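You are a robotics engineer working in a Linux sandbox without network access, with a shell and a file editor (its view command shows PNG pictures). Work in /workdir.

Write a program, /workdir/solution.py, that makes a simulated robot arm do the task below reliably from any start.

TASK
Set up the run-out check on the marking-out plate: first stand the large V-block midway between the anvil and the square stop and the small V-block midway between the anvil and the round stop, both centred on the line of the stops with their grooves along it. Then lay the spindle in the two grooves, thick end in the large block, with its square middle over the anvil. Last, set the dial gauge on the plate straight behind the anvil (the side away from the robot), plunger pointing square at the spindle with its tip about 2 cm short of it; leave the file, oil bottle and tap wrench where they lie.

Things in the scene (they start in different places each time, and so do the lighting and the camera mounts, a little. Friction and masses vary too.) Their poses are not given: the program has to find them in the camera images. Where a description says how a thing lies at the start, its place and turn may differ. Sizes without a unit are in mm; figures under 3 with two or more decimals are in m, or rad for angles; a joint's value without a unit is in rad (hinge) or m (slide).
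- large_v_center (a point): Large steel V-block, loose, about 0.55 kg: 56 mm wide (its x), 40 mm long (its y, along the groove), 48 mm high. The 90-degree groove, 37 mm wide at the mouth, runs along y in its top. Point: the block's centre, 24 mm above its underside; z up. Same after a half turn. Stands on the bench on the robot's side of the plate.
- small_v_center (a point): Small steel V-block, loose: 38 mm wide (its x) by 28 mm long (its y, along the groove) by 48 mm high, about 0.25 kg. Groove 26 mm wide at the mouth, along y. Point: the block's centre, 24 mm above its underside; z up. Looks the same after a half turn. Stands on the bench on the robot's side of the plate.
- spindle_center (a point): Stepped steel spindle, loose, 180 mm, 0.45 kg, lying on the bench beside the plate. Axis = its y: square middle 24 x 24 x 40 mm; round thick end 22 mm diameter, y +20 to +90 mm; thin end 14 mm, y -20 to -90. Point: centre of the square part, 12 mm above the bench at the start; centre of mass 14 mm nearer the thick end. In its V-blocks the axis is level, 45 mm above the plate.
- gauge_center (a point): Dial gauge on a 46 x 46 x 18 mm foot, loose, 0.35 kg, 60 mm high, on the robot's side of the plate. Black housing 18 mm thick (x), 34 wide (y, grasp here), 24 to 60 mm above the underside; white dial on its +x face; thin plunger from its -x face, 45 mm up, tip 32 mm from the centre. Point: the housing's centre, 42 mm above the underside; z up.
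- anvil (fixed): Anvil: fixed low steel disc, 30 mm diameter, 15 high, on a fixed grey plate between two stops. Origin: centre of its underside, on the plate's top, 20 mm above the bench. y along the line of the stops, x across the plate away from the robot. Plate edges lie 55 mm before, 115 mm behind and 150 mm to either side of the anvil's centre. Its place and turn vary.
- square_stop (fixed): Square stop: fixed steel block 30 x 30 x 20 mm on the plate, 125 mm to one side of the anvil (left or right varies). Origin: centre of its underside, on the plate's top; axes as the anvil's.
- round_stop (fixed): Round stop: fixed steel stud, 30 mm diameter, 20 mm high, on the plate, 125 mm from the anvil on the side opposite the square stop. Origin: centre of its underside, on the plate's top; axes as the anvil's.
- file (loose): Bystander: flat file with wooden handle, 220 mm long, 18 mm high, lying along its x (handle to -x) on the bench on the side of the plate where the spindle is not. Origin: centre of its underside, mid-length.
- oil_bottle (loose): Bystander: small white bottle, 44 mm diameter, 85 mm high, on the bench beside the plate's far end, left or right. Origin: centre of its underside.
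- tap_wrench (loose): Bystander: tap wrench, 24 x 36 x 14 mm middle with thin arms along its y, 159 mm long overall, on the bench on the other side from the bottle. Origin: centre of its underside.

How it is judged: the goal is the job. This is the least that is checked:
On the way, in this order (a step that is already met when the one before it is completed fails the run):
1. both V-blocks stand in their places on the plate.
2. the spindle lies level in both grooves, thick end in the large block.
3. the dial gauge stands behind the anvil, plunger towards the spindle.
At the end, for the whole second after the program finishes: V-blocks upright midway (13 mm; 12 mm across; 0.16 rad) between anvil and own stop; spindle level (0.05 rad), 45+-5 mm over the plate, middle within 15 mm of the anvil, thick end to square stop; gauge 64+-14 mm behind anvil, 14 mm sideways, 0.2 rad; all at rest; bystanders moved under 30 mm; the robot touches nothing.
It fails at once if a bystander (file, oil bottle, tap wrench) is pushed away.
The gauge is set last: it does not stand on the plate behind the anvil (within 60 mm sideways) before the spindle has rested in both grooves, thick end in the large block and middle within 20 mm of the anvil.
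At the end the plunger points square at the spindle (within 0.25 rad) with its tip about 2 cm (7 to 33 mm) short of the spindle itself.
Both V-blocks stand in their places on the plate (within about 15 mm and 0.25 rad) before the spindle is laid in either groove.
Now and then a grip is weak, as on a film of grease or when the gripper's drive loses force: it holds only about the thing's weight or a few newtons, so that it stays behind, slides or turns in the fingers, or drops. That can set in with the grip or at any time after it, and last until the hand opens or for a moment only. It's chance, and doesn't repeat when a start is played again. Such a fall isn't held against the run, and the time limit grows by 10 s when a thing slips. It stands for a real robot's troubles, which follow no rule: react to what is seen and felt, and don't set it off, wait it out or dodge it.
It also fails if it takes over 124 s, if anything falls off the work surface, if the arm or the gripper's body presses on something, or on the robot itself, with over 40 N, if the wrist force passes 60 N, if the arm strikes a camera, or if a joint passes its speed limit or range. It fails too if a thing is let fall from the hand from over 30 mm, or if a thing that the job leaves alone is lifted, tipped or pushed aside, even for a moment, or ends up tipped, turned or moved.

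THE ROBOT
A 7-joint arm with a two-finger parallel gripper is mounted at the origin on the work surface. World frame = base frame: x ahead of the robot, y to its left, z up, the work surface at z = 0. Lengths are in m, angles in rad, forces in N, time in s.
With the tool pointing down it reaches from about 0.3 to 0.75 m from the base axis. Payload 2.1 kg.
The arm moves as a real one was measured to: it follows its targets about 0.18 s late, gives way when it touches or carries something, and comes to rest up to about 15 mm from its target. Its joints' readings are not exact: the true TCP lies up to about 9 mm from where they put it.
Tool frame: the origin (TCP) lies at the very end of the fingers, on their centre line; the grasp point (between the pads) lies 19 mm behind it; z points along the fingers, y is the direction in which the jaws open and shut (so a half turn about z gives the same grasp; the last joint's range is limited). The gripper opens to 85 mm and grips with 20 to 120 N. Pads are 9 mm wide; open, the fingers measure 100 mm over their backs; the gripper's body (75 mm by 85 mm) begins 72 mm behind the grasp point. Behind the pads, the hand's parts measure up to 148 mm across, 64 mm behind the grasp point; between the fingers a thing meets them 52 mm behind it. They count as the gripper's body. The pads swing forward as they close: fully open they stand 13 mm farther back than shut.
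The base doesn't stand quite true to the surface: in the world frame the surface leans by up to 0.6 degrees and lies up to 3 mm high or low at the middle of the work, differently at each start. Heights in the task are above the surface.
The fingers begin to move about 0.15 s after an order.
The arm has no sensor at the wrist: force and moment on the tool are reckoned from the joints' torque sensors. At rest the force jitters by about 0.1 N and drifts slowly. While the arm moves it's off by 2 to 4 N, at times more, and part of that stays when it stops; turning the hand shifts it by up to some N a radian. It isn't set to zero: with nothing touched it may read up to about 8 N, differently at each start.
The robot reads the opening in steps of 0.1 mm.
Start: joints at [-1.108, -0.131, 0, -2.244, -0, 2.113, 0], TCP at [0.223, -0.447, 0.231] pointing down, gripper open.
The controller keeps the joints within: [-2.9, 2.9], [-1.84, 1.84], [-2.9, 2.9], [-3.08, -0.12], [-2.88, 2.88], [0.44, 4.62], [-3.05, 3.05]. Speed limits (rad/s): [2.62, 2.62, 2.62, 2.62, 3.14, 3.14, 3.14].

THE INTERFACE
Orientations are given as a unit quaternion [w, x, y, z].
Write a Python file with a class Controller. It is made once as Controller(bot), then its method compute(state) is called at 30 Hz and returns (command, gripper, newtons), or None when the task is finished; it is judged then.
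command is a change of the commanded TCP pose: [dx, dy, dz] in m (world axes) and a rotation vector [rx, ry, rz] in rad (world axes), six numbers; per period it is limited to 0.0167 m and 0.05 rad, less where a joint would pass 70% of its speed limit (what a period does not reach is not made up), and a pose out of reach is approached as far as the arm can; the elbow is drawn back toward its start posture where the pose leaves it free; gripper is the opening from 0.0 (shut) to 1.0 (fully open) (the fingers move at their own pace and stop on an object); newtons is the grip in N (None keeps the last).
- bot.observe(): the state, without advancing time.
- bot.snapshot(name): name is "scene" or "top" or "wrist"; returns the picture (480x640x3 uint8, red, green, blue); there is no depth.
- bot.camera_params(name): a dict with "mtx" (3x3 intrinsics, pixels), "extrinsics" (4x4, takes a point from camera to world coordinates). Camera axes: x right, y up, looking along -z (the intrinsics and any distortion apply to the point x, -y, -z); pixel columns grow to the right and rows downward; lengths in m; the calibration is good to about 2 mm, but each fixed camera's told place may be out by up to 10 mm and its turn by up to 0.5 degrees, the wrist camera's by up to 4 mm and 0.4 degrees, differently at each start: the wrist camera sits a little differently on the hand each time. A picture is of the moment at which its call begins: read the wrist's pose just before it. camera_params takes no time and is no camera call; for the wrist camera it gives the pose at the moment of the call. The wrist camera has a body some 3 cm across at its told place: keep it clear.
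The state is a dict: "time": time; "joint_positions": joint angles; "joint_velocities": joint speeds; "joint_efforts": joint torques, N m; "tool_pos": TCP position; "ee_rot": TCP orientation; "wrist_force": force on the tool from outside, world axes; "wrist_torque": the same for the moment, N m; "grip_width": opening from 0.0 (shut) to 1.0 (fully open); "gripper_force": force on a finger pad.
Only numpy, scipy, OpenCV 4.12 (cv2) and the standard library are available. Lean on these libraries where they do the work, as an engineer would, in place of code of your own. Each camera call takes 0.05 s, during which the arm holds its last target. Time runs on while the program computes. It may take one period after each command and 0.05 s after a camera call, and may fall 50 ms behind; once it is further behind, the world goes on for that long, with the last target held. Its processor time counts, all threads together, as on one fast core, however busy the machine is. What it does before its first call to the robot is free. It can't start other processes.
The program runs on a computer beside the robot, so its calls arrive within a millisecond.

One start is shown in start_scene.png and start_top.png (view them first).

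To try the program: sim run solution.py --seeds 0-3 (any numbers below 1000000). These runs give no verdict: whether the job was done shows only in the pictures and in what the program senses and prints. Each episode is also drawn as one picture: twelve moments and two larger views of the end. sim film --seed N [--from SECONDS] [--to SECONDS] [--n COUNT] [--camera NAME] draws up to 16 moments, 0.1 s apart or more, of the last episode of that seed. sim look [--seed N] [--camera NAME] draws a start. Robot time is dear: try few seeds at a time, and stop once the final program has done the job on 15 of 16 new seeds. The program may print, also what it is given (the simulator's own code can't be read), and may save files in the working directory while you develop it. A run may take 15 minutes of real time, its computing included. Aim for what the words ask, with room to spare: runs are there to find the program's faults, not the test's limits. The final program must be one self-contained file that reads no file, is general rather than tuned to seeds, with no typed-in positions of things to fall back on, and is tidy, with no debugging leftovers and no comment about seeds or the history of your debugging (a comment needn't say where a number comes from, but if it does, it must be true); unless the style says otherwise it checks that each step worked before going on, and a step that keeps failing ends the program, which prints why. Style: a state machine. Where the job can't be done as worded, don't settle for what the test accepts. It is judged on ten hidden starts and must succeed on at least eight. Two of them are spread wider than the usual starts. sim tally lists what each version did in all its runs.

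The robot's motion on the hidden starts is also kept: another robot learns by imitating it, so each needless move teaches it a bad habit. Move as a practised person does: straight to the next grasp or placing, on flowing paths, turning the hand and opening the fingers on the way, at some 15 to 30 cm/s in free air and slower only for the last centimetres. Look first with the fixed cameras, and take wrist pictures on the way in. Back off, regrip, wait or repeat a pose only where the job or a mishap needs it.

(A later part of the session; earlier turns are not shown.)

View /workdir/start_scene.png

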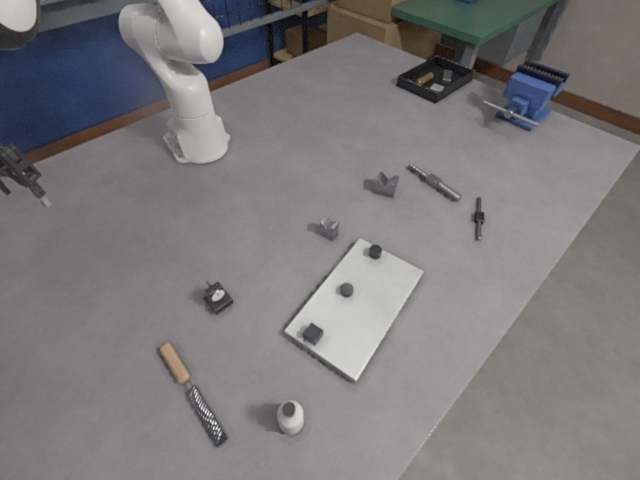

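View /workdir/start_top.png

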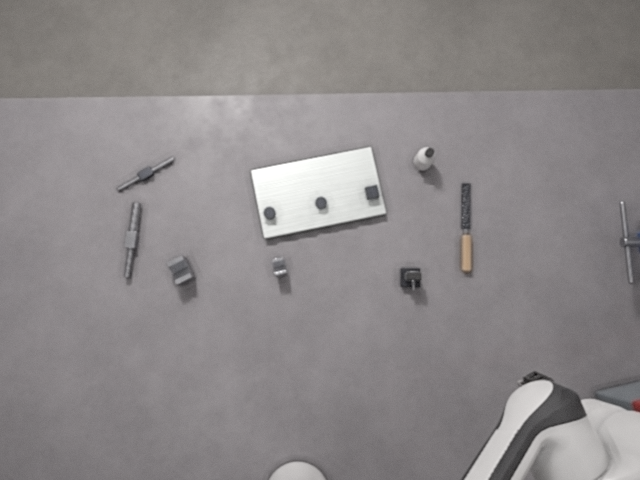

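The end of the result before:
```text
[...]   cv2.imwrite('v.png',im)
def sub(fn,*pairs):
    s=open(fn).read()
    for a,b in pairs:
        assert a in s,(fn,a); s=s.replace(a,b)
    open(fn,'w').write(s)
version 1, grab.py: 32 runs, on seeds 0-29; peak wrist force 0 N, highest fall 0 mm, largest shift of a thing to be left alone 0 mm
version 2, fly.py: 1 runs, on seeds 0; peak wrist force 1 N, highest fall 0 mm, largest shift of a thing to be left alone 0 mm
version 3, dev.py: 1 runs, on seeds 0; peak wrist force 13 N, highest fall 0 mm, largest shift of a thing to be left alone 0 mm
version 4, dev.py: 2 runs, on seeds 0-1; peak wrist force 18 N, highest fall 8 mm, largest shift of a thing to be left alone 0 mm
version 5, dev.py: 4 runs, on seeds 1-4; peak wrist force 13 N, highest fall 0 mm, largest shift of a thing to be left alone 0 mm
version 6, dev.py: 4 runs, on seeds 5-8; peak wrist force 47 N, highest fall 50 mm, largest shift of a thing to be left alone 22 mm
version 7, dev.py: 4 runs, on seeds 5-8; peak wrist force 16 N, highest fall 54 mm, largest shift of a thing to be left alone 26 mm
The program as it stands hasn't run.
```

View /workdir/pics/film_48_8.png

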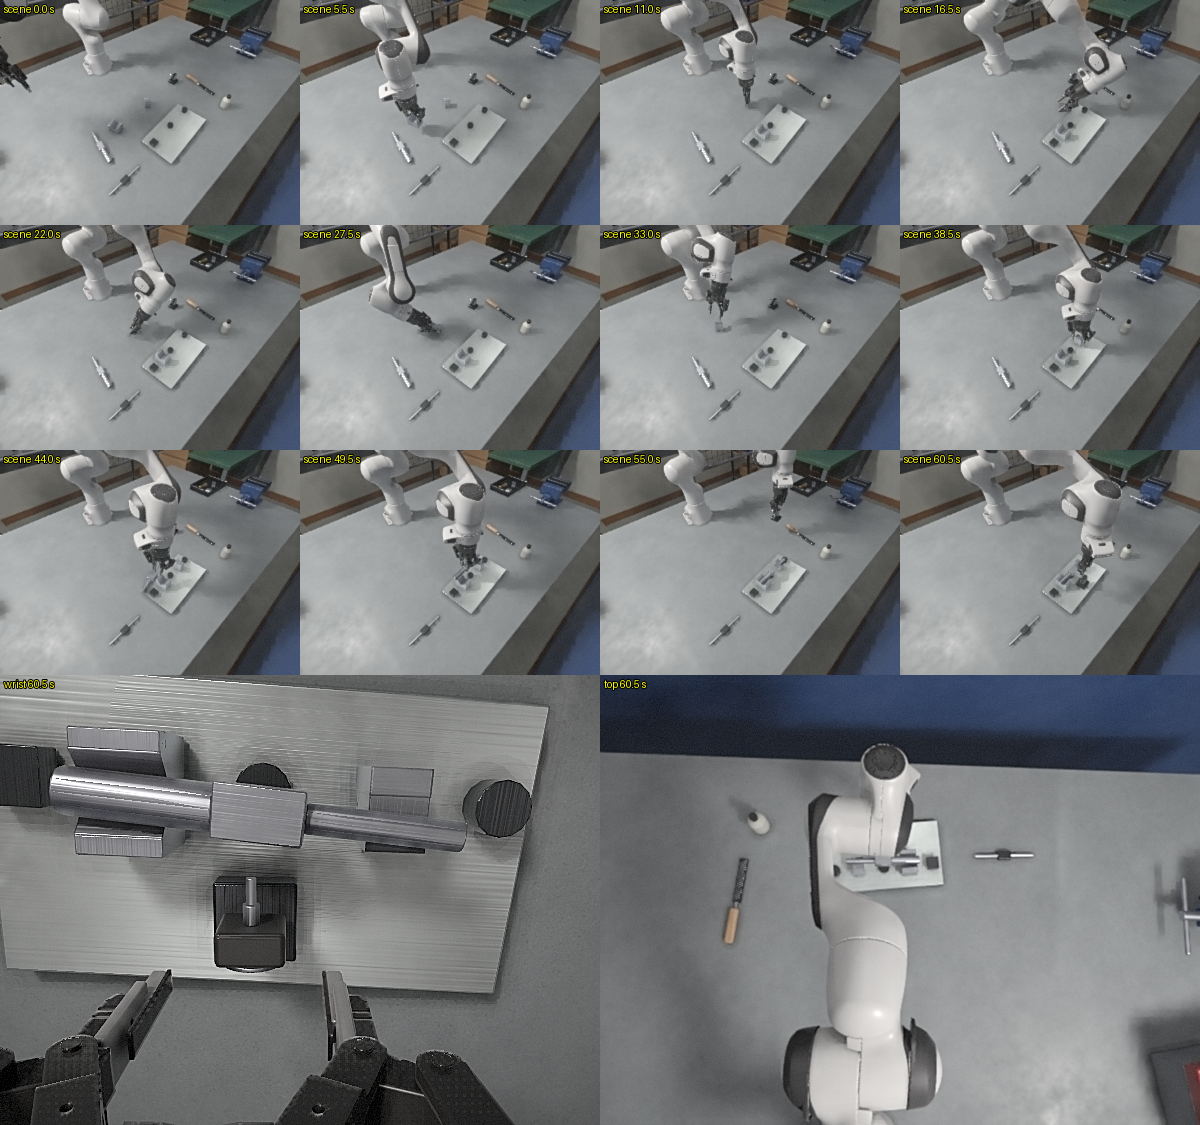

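```bash
cd /workdir; grep -v "data/r_" log.txt | cut -c1-1500; python3 show.py 8 n 30 61; python3 show.py 8 p 34 52
```

View /workdir/m.png

```text
seed 5: ran (85.28 s, 4.23 s of it while the program computed)
  peaks (forces smoothed over 0.04 s; joint_speed as a share of its limit): {'wrist_N': 13.79, 'joint_speed': 0.55}
  printed:
    survey@0.0 reach:la0@1.8 grip@4.8 carry@5.2 set_down@6.7 release@8.1 reach:sm0@8.6 grip@10.5 carry@10.9 [DROP small V-block 0.22] recover@12.5 reach:sm14@14.4 grip@16.5 carry@16.9 set_down*@17.5 release@19.3 reach:sm14@19.7 grip@22.3 carry@22.7 set_down*@24.3 release@26.0 reach:sm14@26.4 grip@28.7 carry@29.1 set_down*@30.5 release@31.4 reach:sm14@31.8 grip@34.4 carry@34.8 set_down*@36.0 release@38.2 recover@38.5 reach:la0@42.7 grip@45.2 carry@45.6 set_down@45.9 release@46.8 reach:sm0@47.3 grip@49.7 carry@50.2 set_down*@52.9 release@54.3 reach:sm0@54.7 grip@57.4 carry@57.9 set_down@60.3 release@61.7 reach:sp0@62.3 grip@65.5 carry@65.9 [DROP spindle 0.60] recover@68.3 reach:sp0@70.1 grip@72.1 carry@72.5 set_down@74.0 release@75.4 reach:di0@75.8 grip@78.7 carry@79.1 set_down@81.3 release@82.8 finish@83.3 The run-out check is set up.
    
    large V-block True 2 [  3.1 -64.4  23. ] -3.103; small V-block True 7 [ 1.5 61.2 24.6] -3.13; spindle True 2 [ 1.1  0.1 43. ] -3.128; dial gauge True 1 [66.  -0.5 39.2] -0.007; 
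seed 6: ran (61.86 s, 5.88 s of it while the program computed)
  peaks (forces smoothed over 0.04 s; joint_speed as a share of its limit): {'wrist_N': 11.08, 'joint_speed': 0.46}
  printed:
    survey@0.0 reach:la0@1.8 grip@4.6 carry@5.1 [DROP large V-block 0.33] recover@6.6 reach:la14@11.0 grip@13.1 carry@13.5 set_down*@15.0 release@16.2 reach:la0@16.6 grip@19.3 carry@19.8 set_down*@22.5 release@23.6 recover@24.0 reach:la0@26.8 grip@28.4 carry@28.8 set_down@31.0 release@32.2 reach:sm0@32.7 grip@34.9 carry@35.4 set_down@37.1 release@38.4 reach:sp0@38.9 grip@41.9 carry@42.3 set_down@44.7 release@46.1 reach:di0@46.6 grip@48.8 carry@49.2 release@49.5 grip@49.8 carry@50.3 [DROP dial gauge 0.72] set_down@52.1 recover@52.4 reach:di0@55.4 grip@56.7 carry@57.2 set_down@57.8 release@59.4 finish@59.8 The run-out check is set up.
    
    large V-block True 4 [ -0.4 -64.8  26.3] -3.121; small V-block True 1 [-2.9 60.8 20.5] 0.022; spindle True 1 [-3.8  0.9 39.4] 3.127; dial gauge True 3 [61.5  4.2 41.7] 0.031; 
seed 7: ran (48.21 s, 3.71 s of it while the program computed)
  peaks (forces smoothed over 0.04 s; joint_speed as a share of its limit): {'wrist_N': 15.73, 'joint_speed': 0.5}
  printed:
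    survey@0.0 reach:la0@1.8 grip@5.3 carry@5.7 [DROP large V-block 0.65] set_down@7.1 recover@7.4 reach:la0@9.6 grip@11.1 carry@11.5 set_down@12.0 release@13.1 reach:sm0@13.6 grip@16.3 carry@16.8 set_down@18.3 release@19.7 reach:sp0@20.2 grip@22.9 carry@23.3 [DROP spindle 0.57] recover@25.6 reach:sm0@28.1 grip@29.7 carry@30.1 set_down@30.8 release@32.3 reach:sp0@32.8 grip@34.9 carry@35.3 set_down@36.9 release@38.3 reach:di0@38.7 grip@41.3 carry@41.7 set_down@44.1 release@45.7 finish@46.2 The run-out check is set up.
    
    large V-block True 2 [-1.5 66.6 30.7] -3.137; small V-block True 2 [ -1.5 -59.8  23. ] -3.123; spindle True 2 [-2.6  1.  41.9] 0.014; dial gauge True 1 [65.6  1.1 37.2] 0.013; 
seed 8: ran (60.5 s, 3.43 s of it while the program computed)
  peaks (forces smoothed over 0.04 s; joint_speed as a share of its limit): {'wrist_N': 10.36, 'joint_speed': 0.58}
  printed:
    survey@0.0 reach:la0@1.6 grip@4.3 carry@4.8 set_down@6.2 release@7.4 reach:sm0@7.9 grip@10.1 carry@10.5 [DROP small V-block 0.16] recover@11.8 reach:sm0@14.1 grip@17.0 carry@17.4 set_down*@19.9 release@21.4 recover@21.7 reach:sm0@24.3 grip@26.6 carry@27.1 set_down*@29.8 release@31.1 reach:sm0@31.4 grip@34.6 carry@35.0 set_down@37.0 release@38.3 reach:sp0@38.8 grip@41.5 carry@42.0 [DROP spindle 0.60] set_down@44.0 recover@44.1 reach:sp0@45.9 grip@47.6 carry@48.1 set_down@49.3 release@50.4 reach:di0@50.8 grip@53.5 carry@54.0 set_down@56.5 release@58.0 finish@58.5 The run-out check is set up.
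    
    large V-block True 1 [  3.  -67.5  23. ] 0.027; small V-block True 4 [ 7.5 62.3 23.7] 3.111; spindle True 2 [ 5.3  1.3 51.5] 3.104; dial gauge True 1 [73.3  2.  36.8] 0.025; 
seed 5 drawn, picture: /workdir/pics/film_48_5.png
seed 6 drawn, picture: /workdir/pics/film_48_6.png
seed 7 drawn, picture: /workdir/pics/film_48_7.png
seed 8 drawn, picture: /workdir/pics/film_48_8.png
4 run
30.42 load 43 S 0.63 0.63 0.57 [  0.1   0.1 -13.9] yaw -2.208 up 0.01 tool [ 359.1 -117.    44.2] 
31.43 part 44 S 0.63 [ 361.9 -113.4   25.8] yaw -2.191 up 0.02 tool [ 357.2 -120.6   16.4] 
32.08 part 45 S 0.73 [ 365.9 -110.4   27.3] yaw -2.191 up 0.00 tool [ 357.7 -119.1   60. ] 
32.43 part 46 S 0.82 [ 366.2 -110.5   26.7] yaw -2.192 up 0.00 tool [ 363.3 -119.7   97. ] 
32.82 part 47 S 0.63 [ 365.7 -108.8   25.7] yaw -2.190 up 0.00 tool [ 357.1 -116.4   95.3] 
33.17 part 48 S 0.65 [ 365.1 -108.2   25. ] yaw -2.200 up 0.00 tool [ 357.  -115.6   94. ] 
33.52 part 49 S 0.56 [ 364.9 -108.6   25.2] yaw -2.199 up 0.00 tool [ 360.2 -110.8   93.4] 
33.87 part 50 S 0.54 [ 364.4 -109.9   22.7] yaw -2.220 up 0.00 tool [ 367.1 -107.9   85.6] 
35.58 load 51 S 0.44 0.44 0.39 [ -4.4  -0.2 -11.7] yaw -2.246 up 0.01 tool [ 363.5 -106.3   41.4] 
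36.17 load 52 S 0.40 0.40 0.42 [ -4.5  -0.2 -12.2] yaw -2.470 up 0.01 tool [443.8 -77.6  79.9] 
36.72 load 53 S 0.44 0.44 0.43 [ -4.6  -0.2 -12.1] yaw -2.788 up 0.01 tool [566.1 -10.8  75.9] 
36.72 plate 53 p2 0.58 [666.5 -21.   21.7] yaw 0.129 up 0.00 tool [566.1 -10.8  75.9] 
37.30 load 54 S 0.43 0.43 0.42 [ -4.7  -0.1 -12.1] yaw -2.987 up 0.01 tool [651.2  33.7  73.8] 
37.30 plate 54 p2 0.81 [666.4 -22.8  22.1] yaw 0.125 up 0.00 tool [651.2  33.7  73.8] 
37.85 load 55 S 0.42 0.42 0.46 [ -4.8  -0.2 -11.7] yaw -2.996 up 0.00 tool [658.8  36.5  48.2] 
37.85 plate 55 p2 0.77 [666.1 -22.6  21.9] yaw 0.127 up 0.00 tool [658.8  36.5  48.2] 
38.80 part 56 S 0.47 [665.7  40.2  45.6] yaw -3.045 up 0.00 tool [659.8  38.3  36. ] 
40.28 part 57 P 1.17 [ 520.9 -332.4   14.3] yaw -1.673 up 0.00 tool [ 562.7 -246.7   96.1] 0.36
40.63 part 58 P 1.29 [ 519.3 -331.    13.7] yaw -1.675 up 0.00 tool [ 542.4 -312.5   94.2] 0.54
40.98 part 59 P 1.16 [ 519.4 -329.7   11.9] yaw -1.672 up 0.00 tool [ 535.  -333.9   76.2] 0.73
41.33 part 60 P 1.07 [ 519.4 -328.    13.9] yaw -1.668 up 0.00 tool [ 534.3 -332.    32. ] 0.76
42.55 load 61 P 0.63 0.63 0.63 [-13.   -0.1  -5.7] yaw -1.676 up 0.00 tool [ 532.  -329.5   36.3] 1.07
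43.10 load 62 P 0.66 0.66 0.66 [-12.8  -0.1  -5.5] yaw -1.916 up 0.01 tool [ 552.4 -283.6  103.4] 1.07
43.68 load 63 P 0.55 0.55 0.57 [-13.2  -0.4  -3.9] yaw -2.479 up 0.01 tool [ 615.3 -153.3   93.8] 1.07
43.68 plate 63 p2 0.74 [664.3 -23.5  21.6] yaw 0.128 up 0.00 tool [ 615.3 -153.3   93.8] 
45.13 part 64 L 0.65 [676.  -90.1  44.7] yaw 0.155 up 0.00 tool [647.7 -72.9 163.2] 
45.13 hunt 64 P 1.13 [ 571.  -115.    13.8] yaw -3.070 up 0.00 tool [647.7 -72.9 163.2] 1.07
45.13 hunt 64 P 1.13 [ 571.  -115.    13.8] yaw -3.070 up 0.00 tool [647.7 -72.9 163.2] 1.07
45.85 part 65 P 1.10 [ 571.  -114.9   14.1] yaw -3.063 up 0.00 tool [646.6 -71.2 158.5] 0.28
46.20 part 66 P 1.04 [ 570.9 -114.7   14.2] yaw -3.058 up 0.00 tool [645.2 -73.7 154.4] 0.57
46.58 part 67 P 1.17 [ 569.6 -113.3   13. ] yaw -3.055 up 0.00 tool [ 598.7 -107.5  115.2] 0.84
46.93 part 68 P 1.15 [ 569.8 -111.7   12. ] yaw -3.050 up 0.00 tool [ 573.8 -125.4   85.5] 1.07
47.32 part 69 P 1.05 [ 569.8 -110.2   12.3] yaw -3.049 up 0.00 tool [ 571.9 -126.6   42. ] 1.36
48.63 load 70 P 0.57 0.57 0.55 [-13.2   0.3  -3.7] yaw -3.049 up 0.00 tool [ 571.5 -122.1   34.4] 1.64
49.18 load 71 P 0.61 0.61 0.63 [-13.3   0.2  -3.8] yaw -3.037 up 0.01 tool [601.6 -99.  102.4] 1.64
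49.18 plate 71 p2 0.64 [665.  -23.5  23.4] yaw 0.126 up 0.00 tool [601.6 -99.  102.4] 
49.77 load 72 P 0.60 0.60 0.62 [-13.4   0.3  -4.2] yaw -3.048 up 0.01 tool [669.7 -34.4  92.5] 1.64
49.77 plate 72 p2 0.33 [666.  -23.4  20.9] yaw 0.127 up 0.00 tool [669.7 -34.4  92.5] 
50.82 part 73 P 0.76 [671.1 -21.5  72.4] yaw -3.052 up 0.02 tool [673.3 -34.8  68.9] 1.64
52.23 part 74 G 0.91 [438.7 255.3  41.5] yaw 0.137 up 0.00 tool [498.9 177.5 109.2] 
52.58 part 75 G 0.89 [440.6 256.7  41.7] yaw 0.124 up 0.00 tool [455.4 230.4 108.1] 
52.93 part 76 G 0.88 [441.6 257.2  40.7] yaw 0.128 up 0.00 tool [440.4 255.9  95.9] 
54.55 load 77 G 0.73 0.73 0.72 [  1.6   0.9 -12.6] yaw 0.104 up 0.00 tool [440.2 254.8  54. ] 
55.10 load 78 G 0.75 0.75 0.72 [  1.7   0.9 -12.1] yaw 0.115 up 0.01 tool [463.6 240.7 138.1] 
55.68 load 79 G 0.72 0.72 0.70 [  1.7   0.7 -12.2] yaw 0.103 up 0.00 tool [566.8 140.7 131.5] 
56.27 load 80 G 0.70 0.70 0.72 [  2.2   1.7 -11.6] yaw 0.084 up 0.00 tool [667.8  46.6 134.3] 
56.27 plate 80 p2 0.86 [667.9 -25.1  21.3] yaw 0.124 up 0.00 tool [667.8  46.6 134.3] 
56.85 load 81 G 0.71 0.71 0.69 [  1.2   1.9 -11.2] yaw 0.094 up 0.00 tool [731.  -14.8 128.7] 
56.85 plate 81 p2 0.85 [665.7 -27.   21.5] yaw 0.121 up 0.00 tool [731.  -14.8 128.7] 
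57.43 load 82 G 0.68 0.68 0.67 [  1.1   2.  -10.9] yaw 0.111 up 0.01 tool [732.6 -15.9  67.1] 
58.52 part 83 G 0.77 [738.3 -16.2  58.3] yaw 0.146 up 0.01 tool [735.  -16.   49.3]
```

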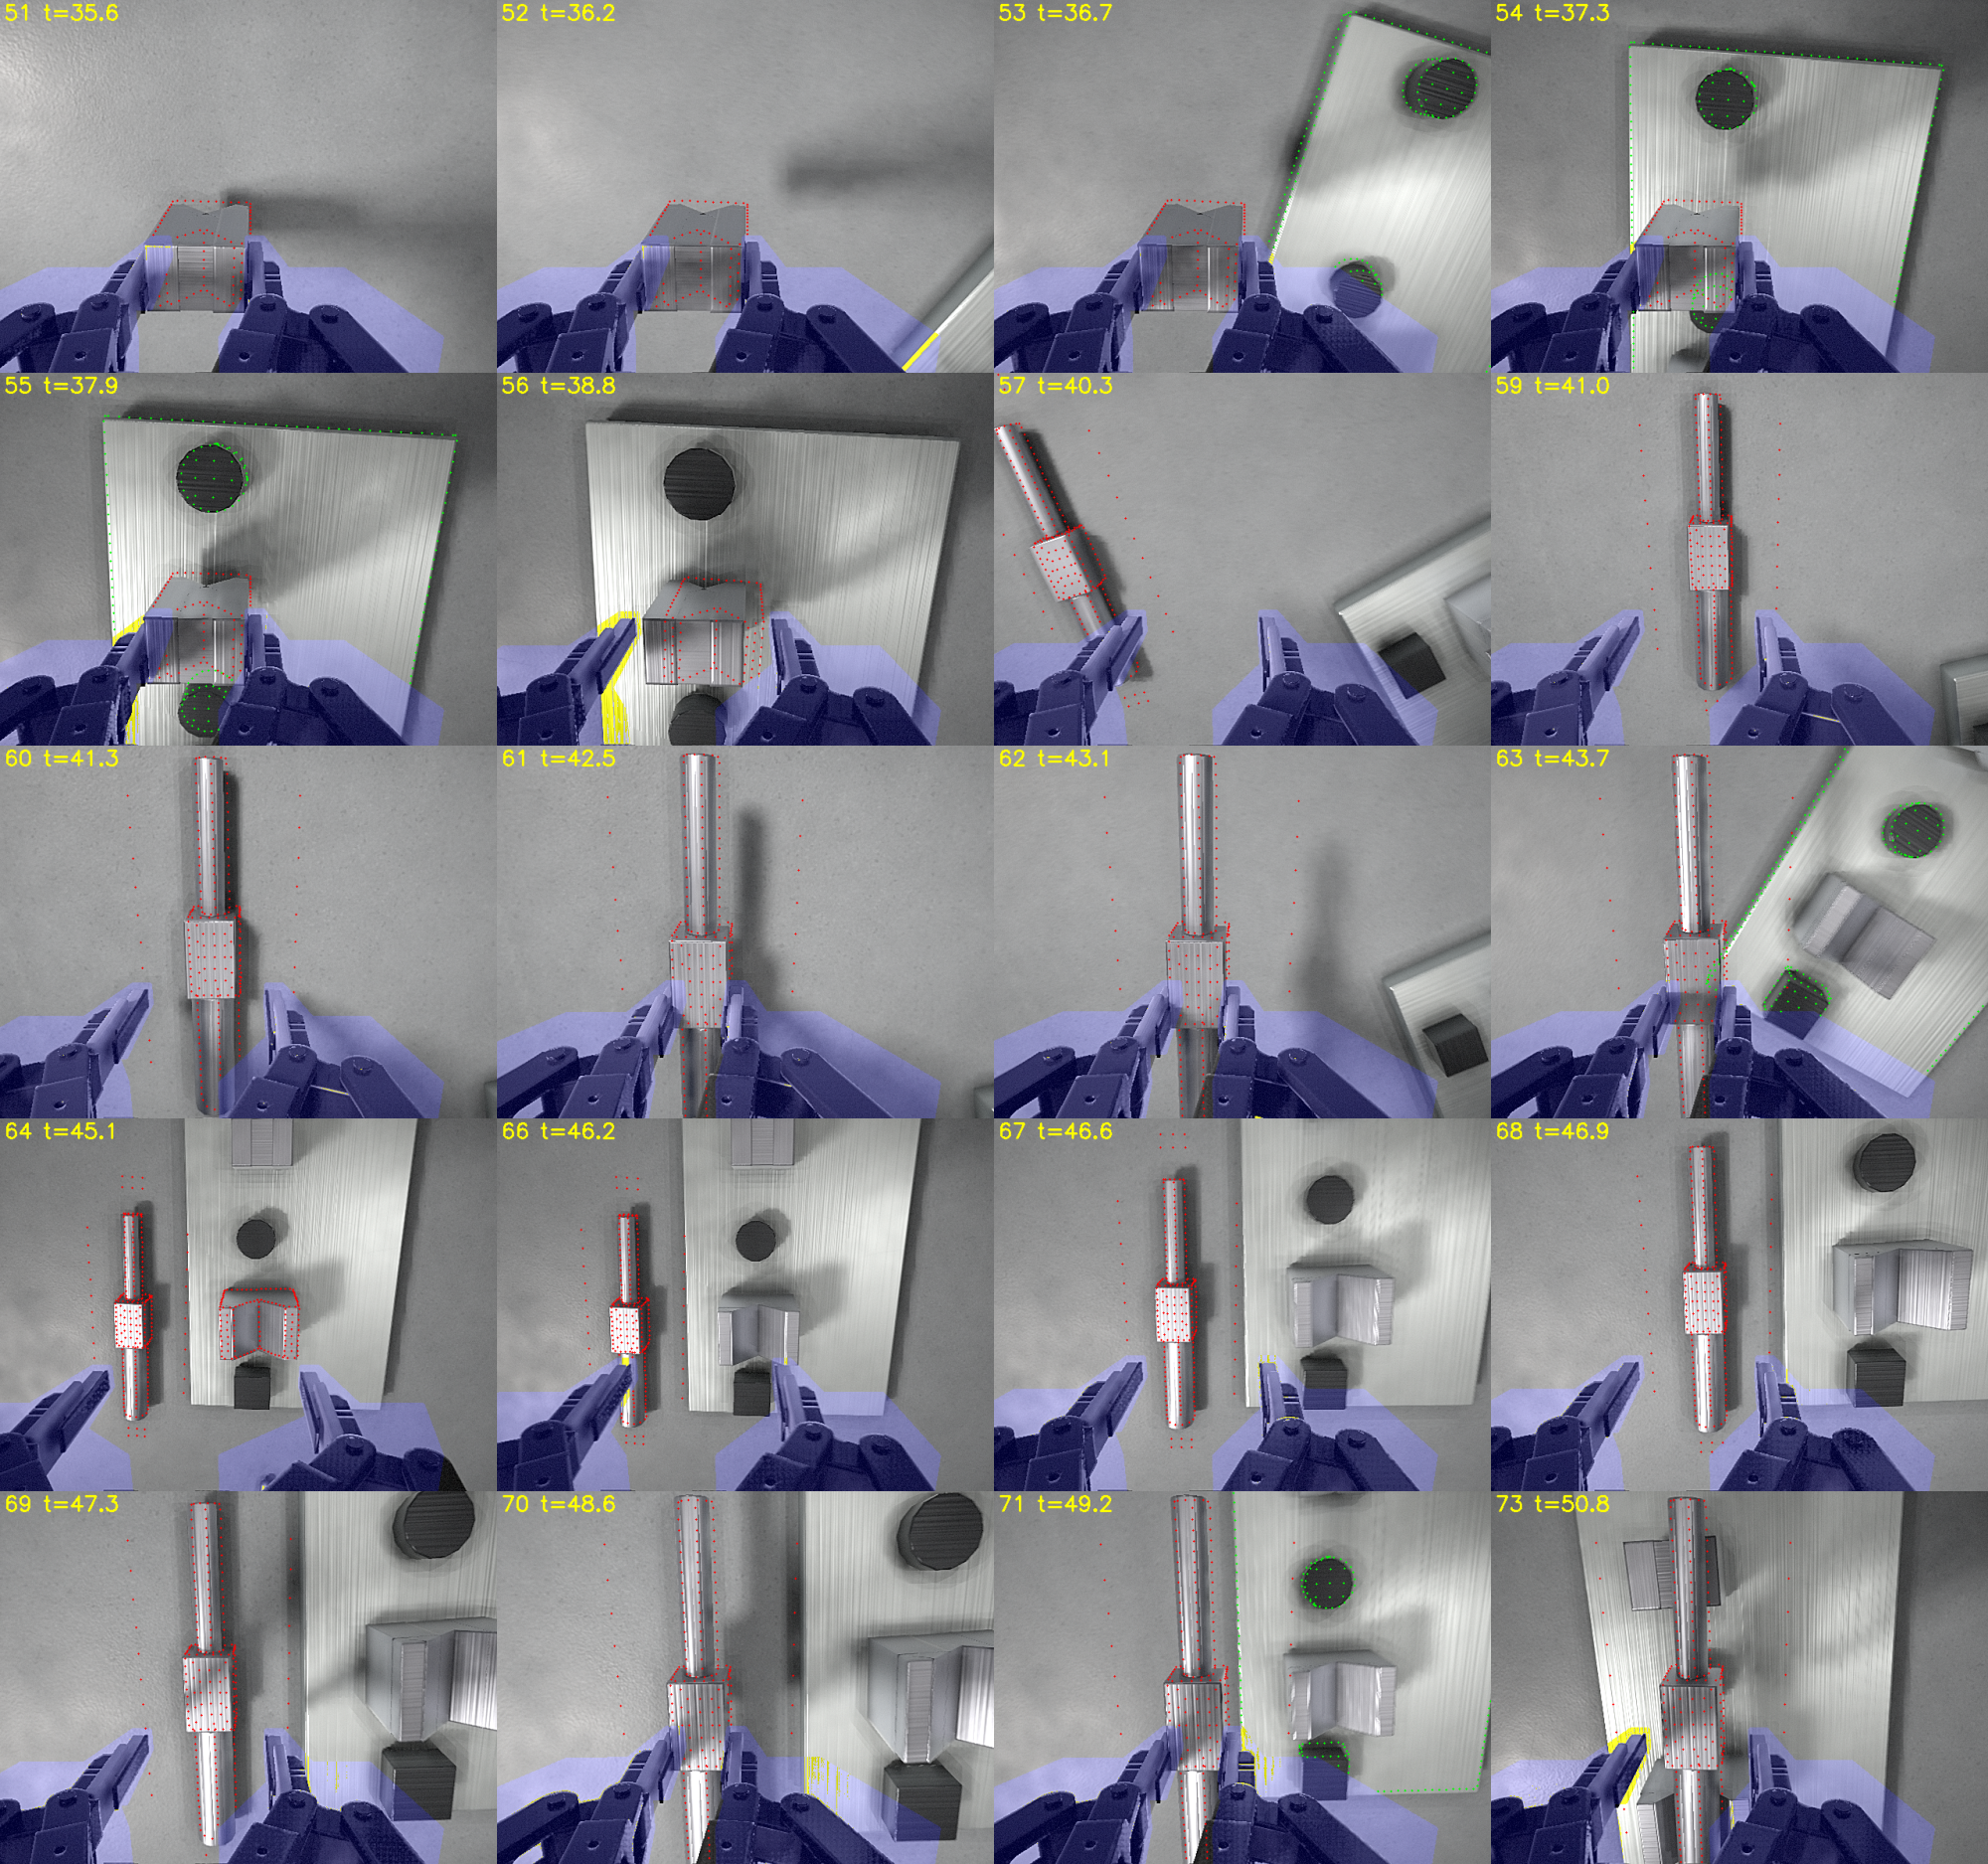

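```bash
cd /workdir; python3 show.py 8 n 11 32; python3 show.py 8 p 11 34
```

View /workdir/m.png

```text
11.08 load 14 S 0.76 0.76 0.80 [ -2.    0.7 -11.9] yaw 2.519 up 0.00 tool [474.9  -2.   37.8] 
11.63 load 15 S 0.79 0.79 0.79 [ -2.6   0.5 -13.4] yaw 2.799 up 0.00 tool [549.3  15.7  80.6] 
13.15 hunt 16 S 0.62 [558.7  37.   18.2] yaw 0.865 up 1.57 tool [595.9  27.8 159.6] 
13.15 hunt 16 S 0.62 [558.7  37.   18.2] yaw 0.865 up 1.57 tool [595.9  27.8 159.6] 
14.12 part 17 S 0.68 [552.9  30.3  14.6] yaw 0.862 up 1.57 tool [595.8  26.  159.4] 
14.51 part 18 S 0.68 [557.7  36.   13.7] yaw 0.862 up 1.57 tool [595.4  25.2 157.8] 
14.89 part 19 S 0.71 [556.8  34.5  11.5] yaw 0.866 up 1.57 tool [578.9  25.5 137.7] 
15.28 part 20 S 0.66 [554.9  32.   12. ] yaw 0.867 up 1.57 tool [567.1  26.5 116.4] 
15.66 part 21 S 0.65 [548.2  22.9  10.6] yaw 0.856 up 1.57 tool [555.7  25.3  95.4] 
16.04 part 22 S 0.58 [542.7  19.   10.9] yaw 0.838 up 1.57 tool [548.7  22.5  59.9] 
16.39 part 23 S 0.59 [538.   15.3  11.4] yaw 0.813 up 1.57 tool [541.7  15.7  39.6] 
17.98 load 24 S 0.31 0.31 0.37 [ -5.6   2.  -11.9] yaw 2.563 up 1.57 tool [528.9   5.7  30.2] 
18.56 load 25 S 0.34 0.34 0.43 [ -6.1   2.8 -11.7] yaw 0.914 up 1.31 tool [504.1 -13.8  63. ] 
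19.11 load 26 S 0.43 0.27 0.43 [ -5.3   3.  -13.7] yaw 0.910 up 1.17 tool [462.8 -38.   60.1] 
19.66 load 27 S 0.49 0.49 0.47 [ -5.2   6.2 -13.3] yaw 0.924 up 1.13 tool [444.7 -56.1  57.7] 
20.21 load 28 S 0.44 0.44 0.44 [ -5.7   5.  -13.9] yaw 1.139 up 1.47 tool [426.  -77.   55.7] 
20.79 load 29 S 0.47 0.47 0.46 [ -5.6   4.9 -13.5] yaw 2.412 up 1.57 tool [419.1 -83.   25.3] 
21.74 part 30 S 0.32 [431.6 -69.1  20.3] yaw -2.535 up 1.58 tool [417.8 -81.6   6.2] 
23.73 hunt 31 S 0.66 [444.7 -54.4  19.5] yaw -2.202 up 1.57 tool [420.4 -71.4 159.2] 
23.73 hunt 31 S 0.66 [444.7 -54.4  19.5] yaw -2.202 up 1.57 tool [420.4 -71.4 159.2] 
24.27 part 32 S 0.69 [444.1 -54.2  19.1] yaw -2.208 up 1.57 tool [418.2 -69.9 159.5] 
24.62 part 33 S 0.70 [443.9 -54.   18.2] yaw -2.202 up 1.57 tool [423.6 -66.2 159.4] 
25.00 part 34 S 0.77 [442.9 -52.4  12.1] yaw -2.178 up 1.57 tool [431.  -63.6 139.7] 
25.35 part 35 S 0.85 [442.4 -50.5   8.4] yaw -2.170 up 1.57 tool [436.7 -54.6 123. ] 
25.73 part 36 S 0.95 [440.5 -48.2   7. ] yaw -2.164 up 1.57 tool [440.5 -44.4  98.2] 
26.15 part 37 S 0.76 [438.5 -46.9  11.1] yaw -2.170 up 1.57 tool [449.  -45.3  59.1] 
27.63 load 38 S 0.63 0.63 0.75 [  1.2   0.6 -10.8] yaw 2.870 up 1.57 tool [446.6 -37.9  35. ] 
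28.18 load 39 S 0.62 0.62 0.70 [  1.7   0.7 -10.2] yaw -2.199 up 1.33 tool [429.7 -50.8  61. ] 
28.73 load 40 S 0.70 0.70 0.79 [  1.3   0.6 -11. ] yaw -2.196 up 0.97 tool [413.6 -65.9  59.6] 
29.28 load 41 S 0.72 0.72 0.62 [  0.7   0.3 -12.9] yaw -2.202 up 0.62 tool [392.6 -86.9  60.3] 
29.83 load 42 S 0.70 0.70 0.63 [  0.3   0.2 -13.5] yaw -2.205 up 0.25 tool [ 373.4 -105.9   58.4] 
30.42 load 43 S 0.63 0.63 0.57 [  0.1   0.1 -13.9] yaw -2.208 up 0.01 tool [ 359.1 -117.    44.2] 
31.43 part 44 S 0.63 [ 361.9 -113.4   25.8] yaw -2.191 up 0.02 tool [ 357.2 -120.6   16.4]
```

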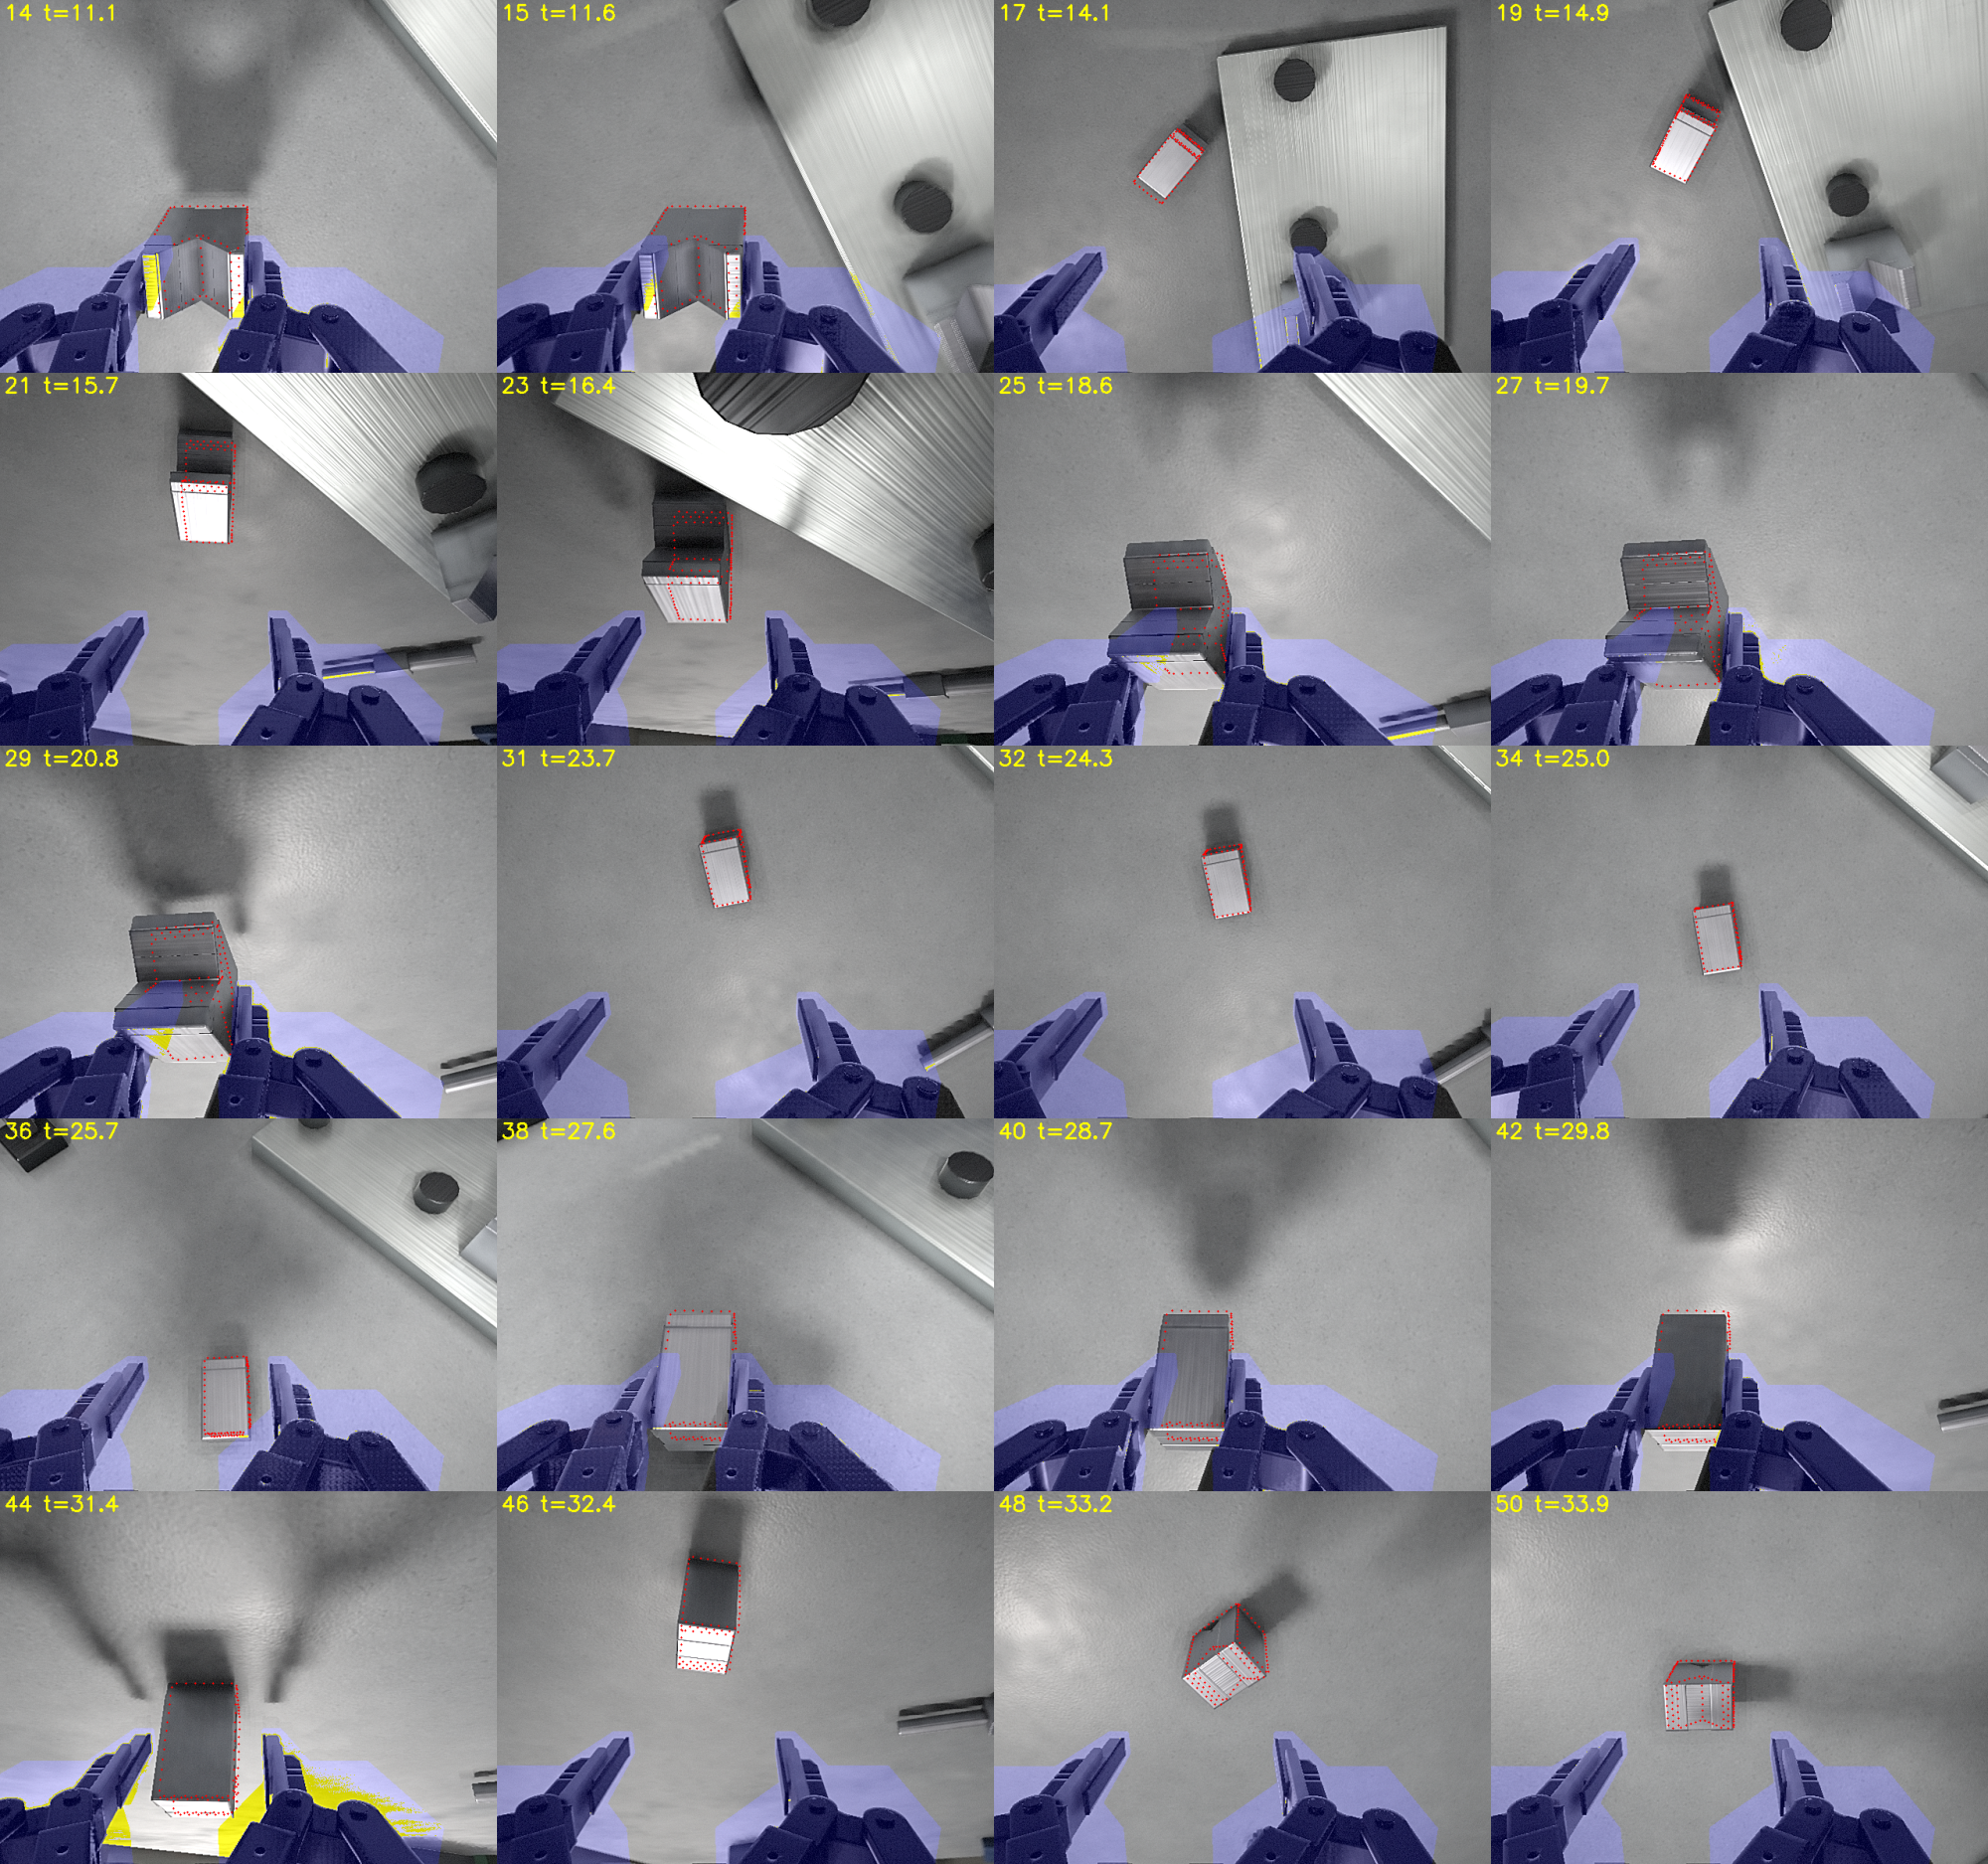

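View /workdir/pics/film_48_5.png

View /workdir/pics/film_48_6.png

View /workdir/pics/film_48_7.png

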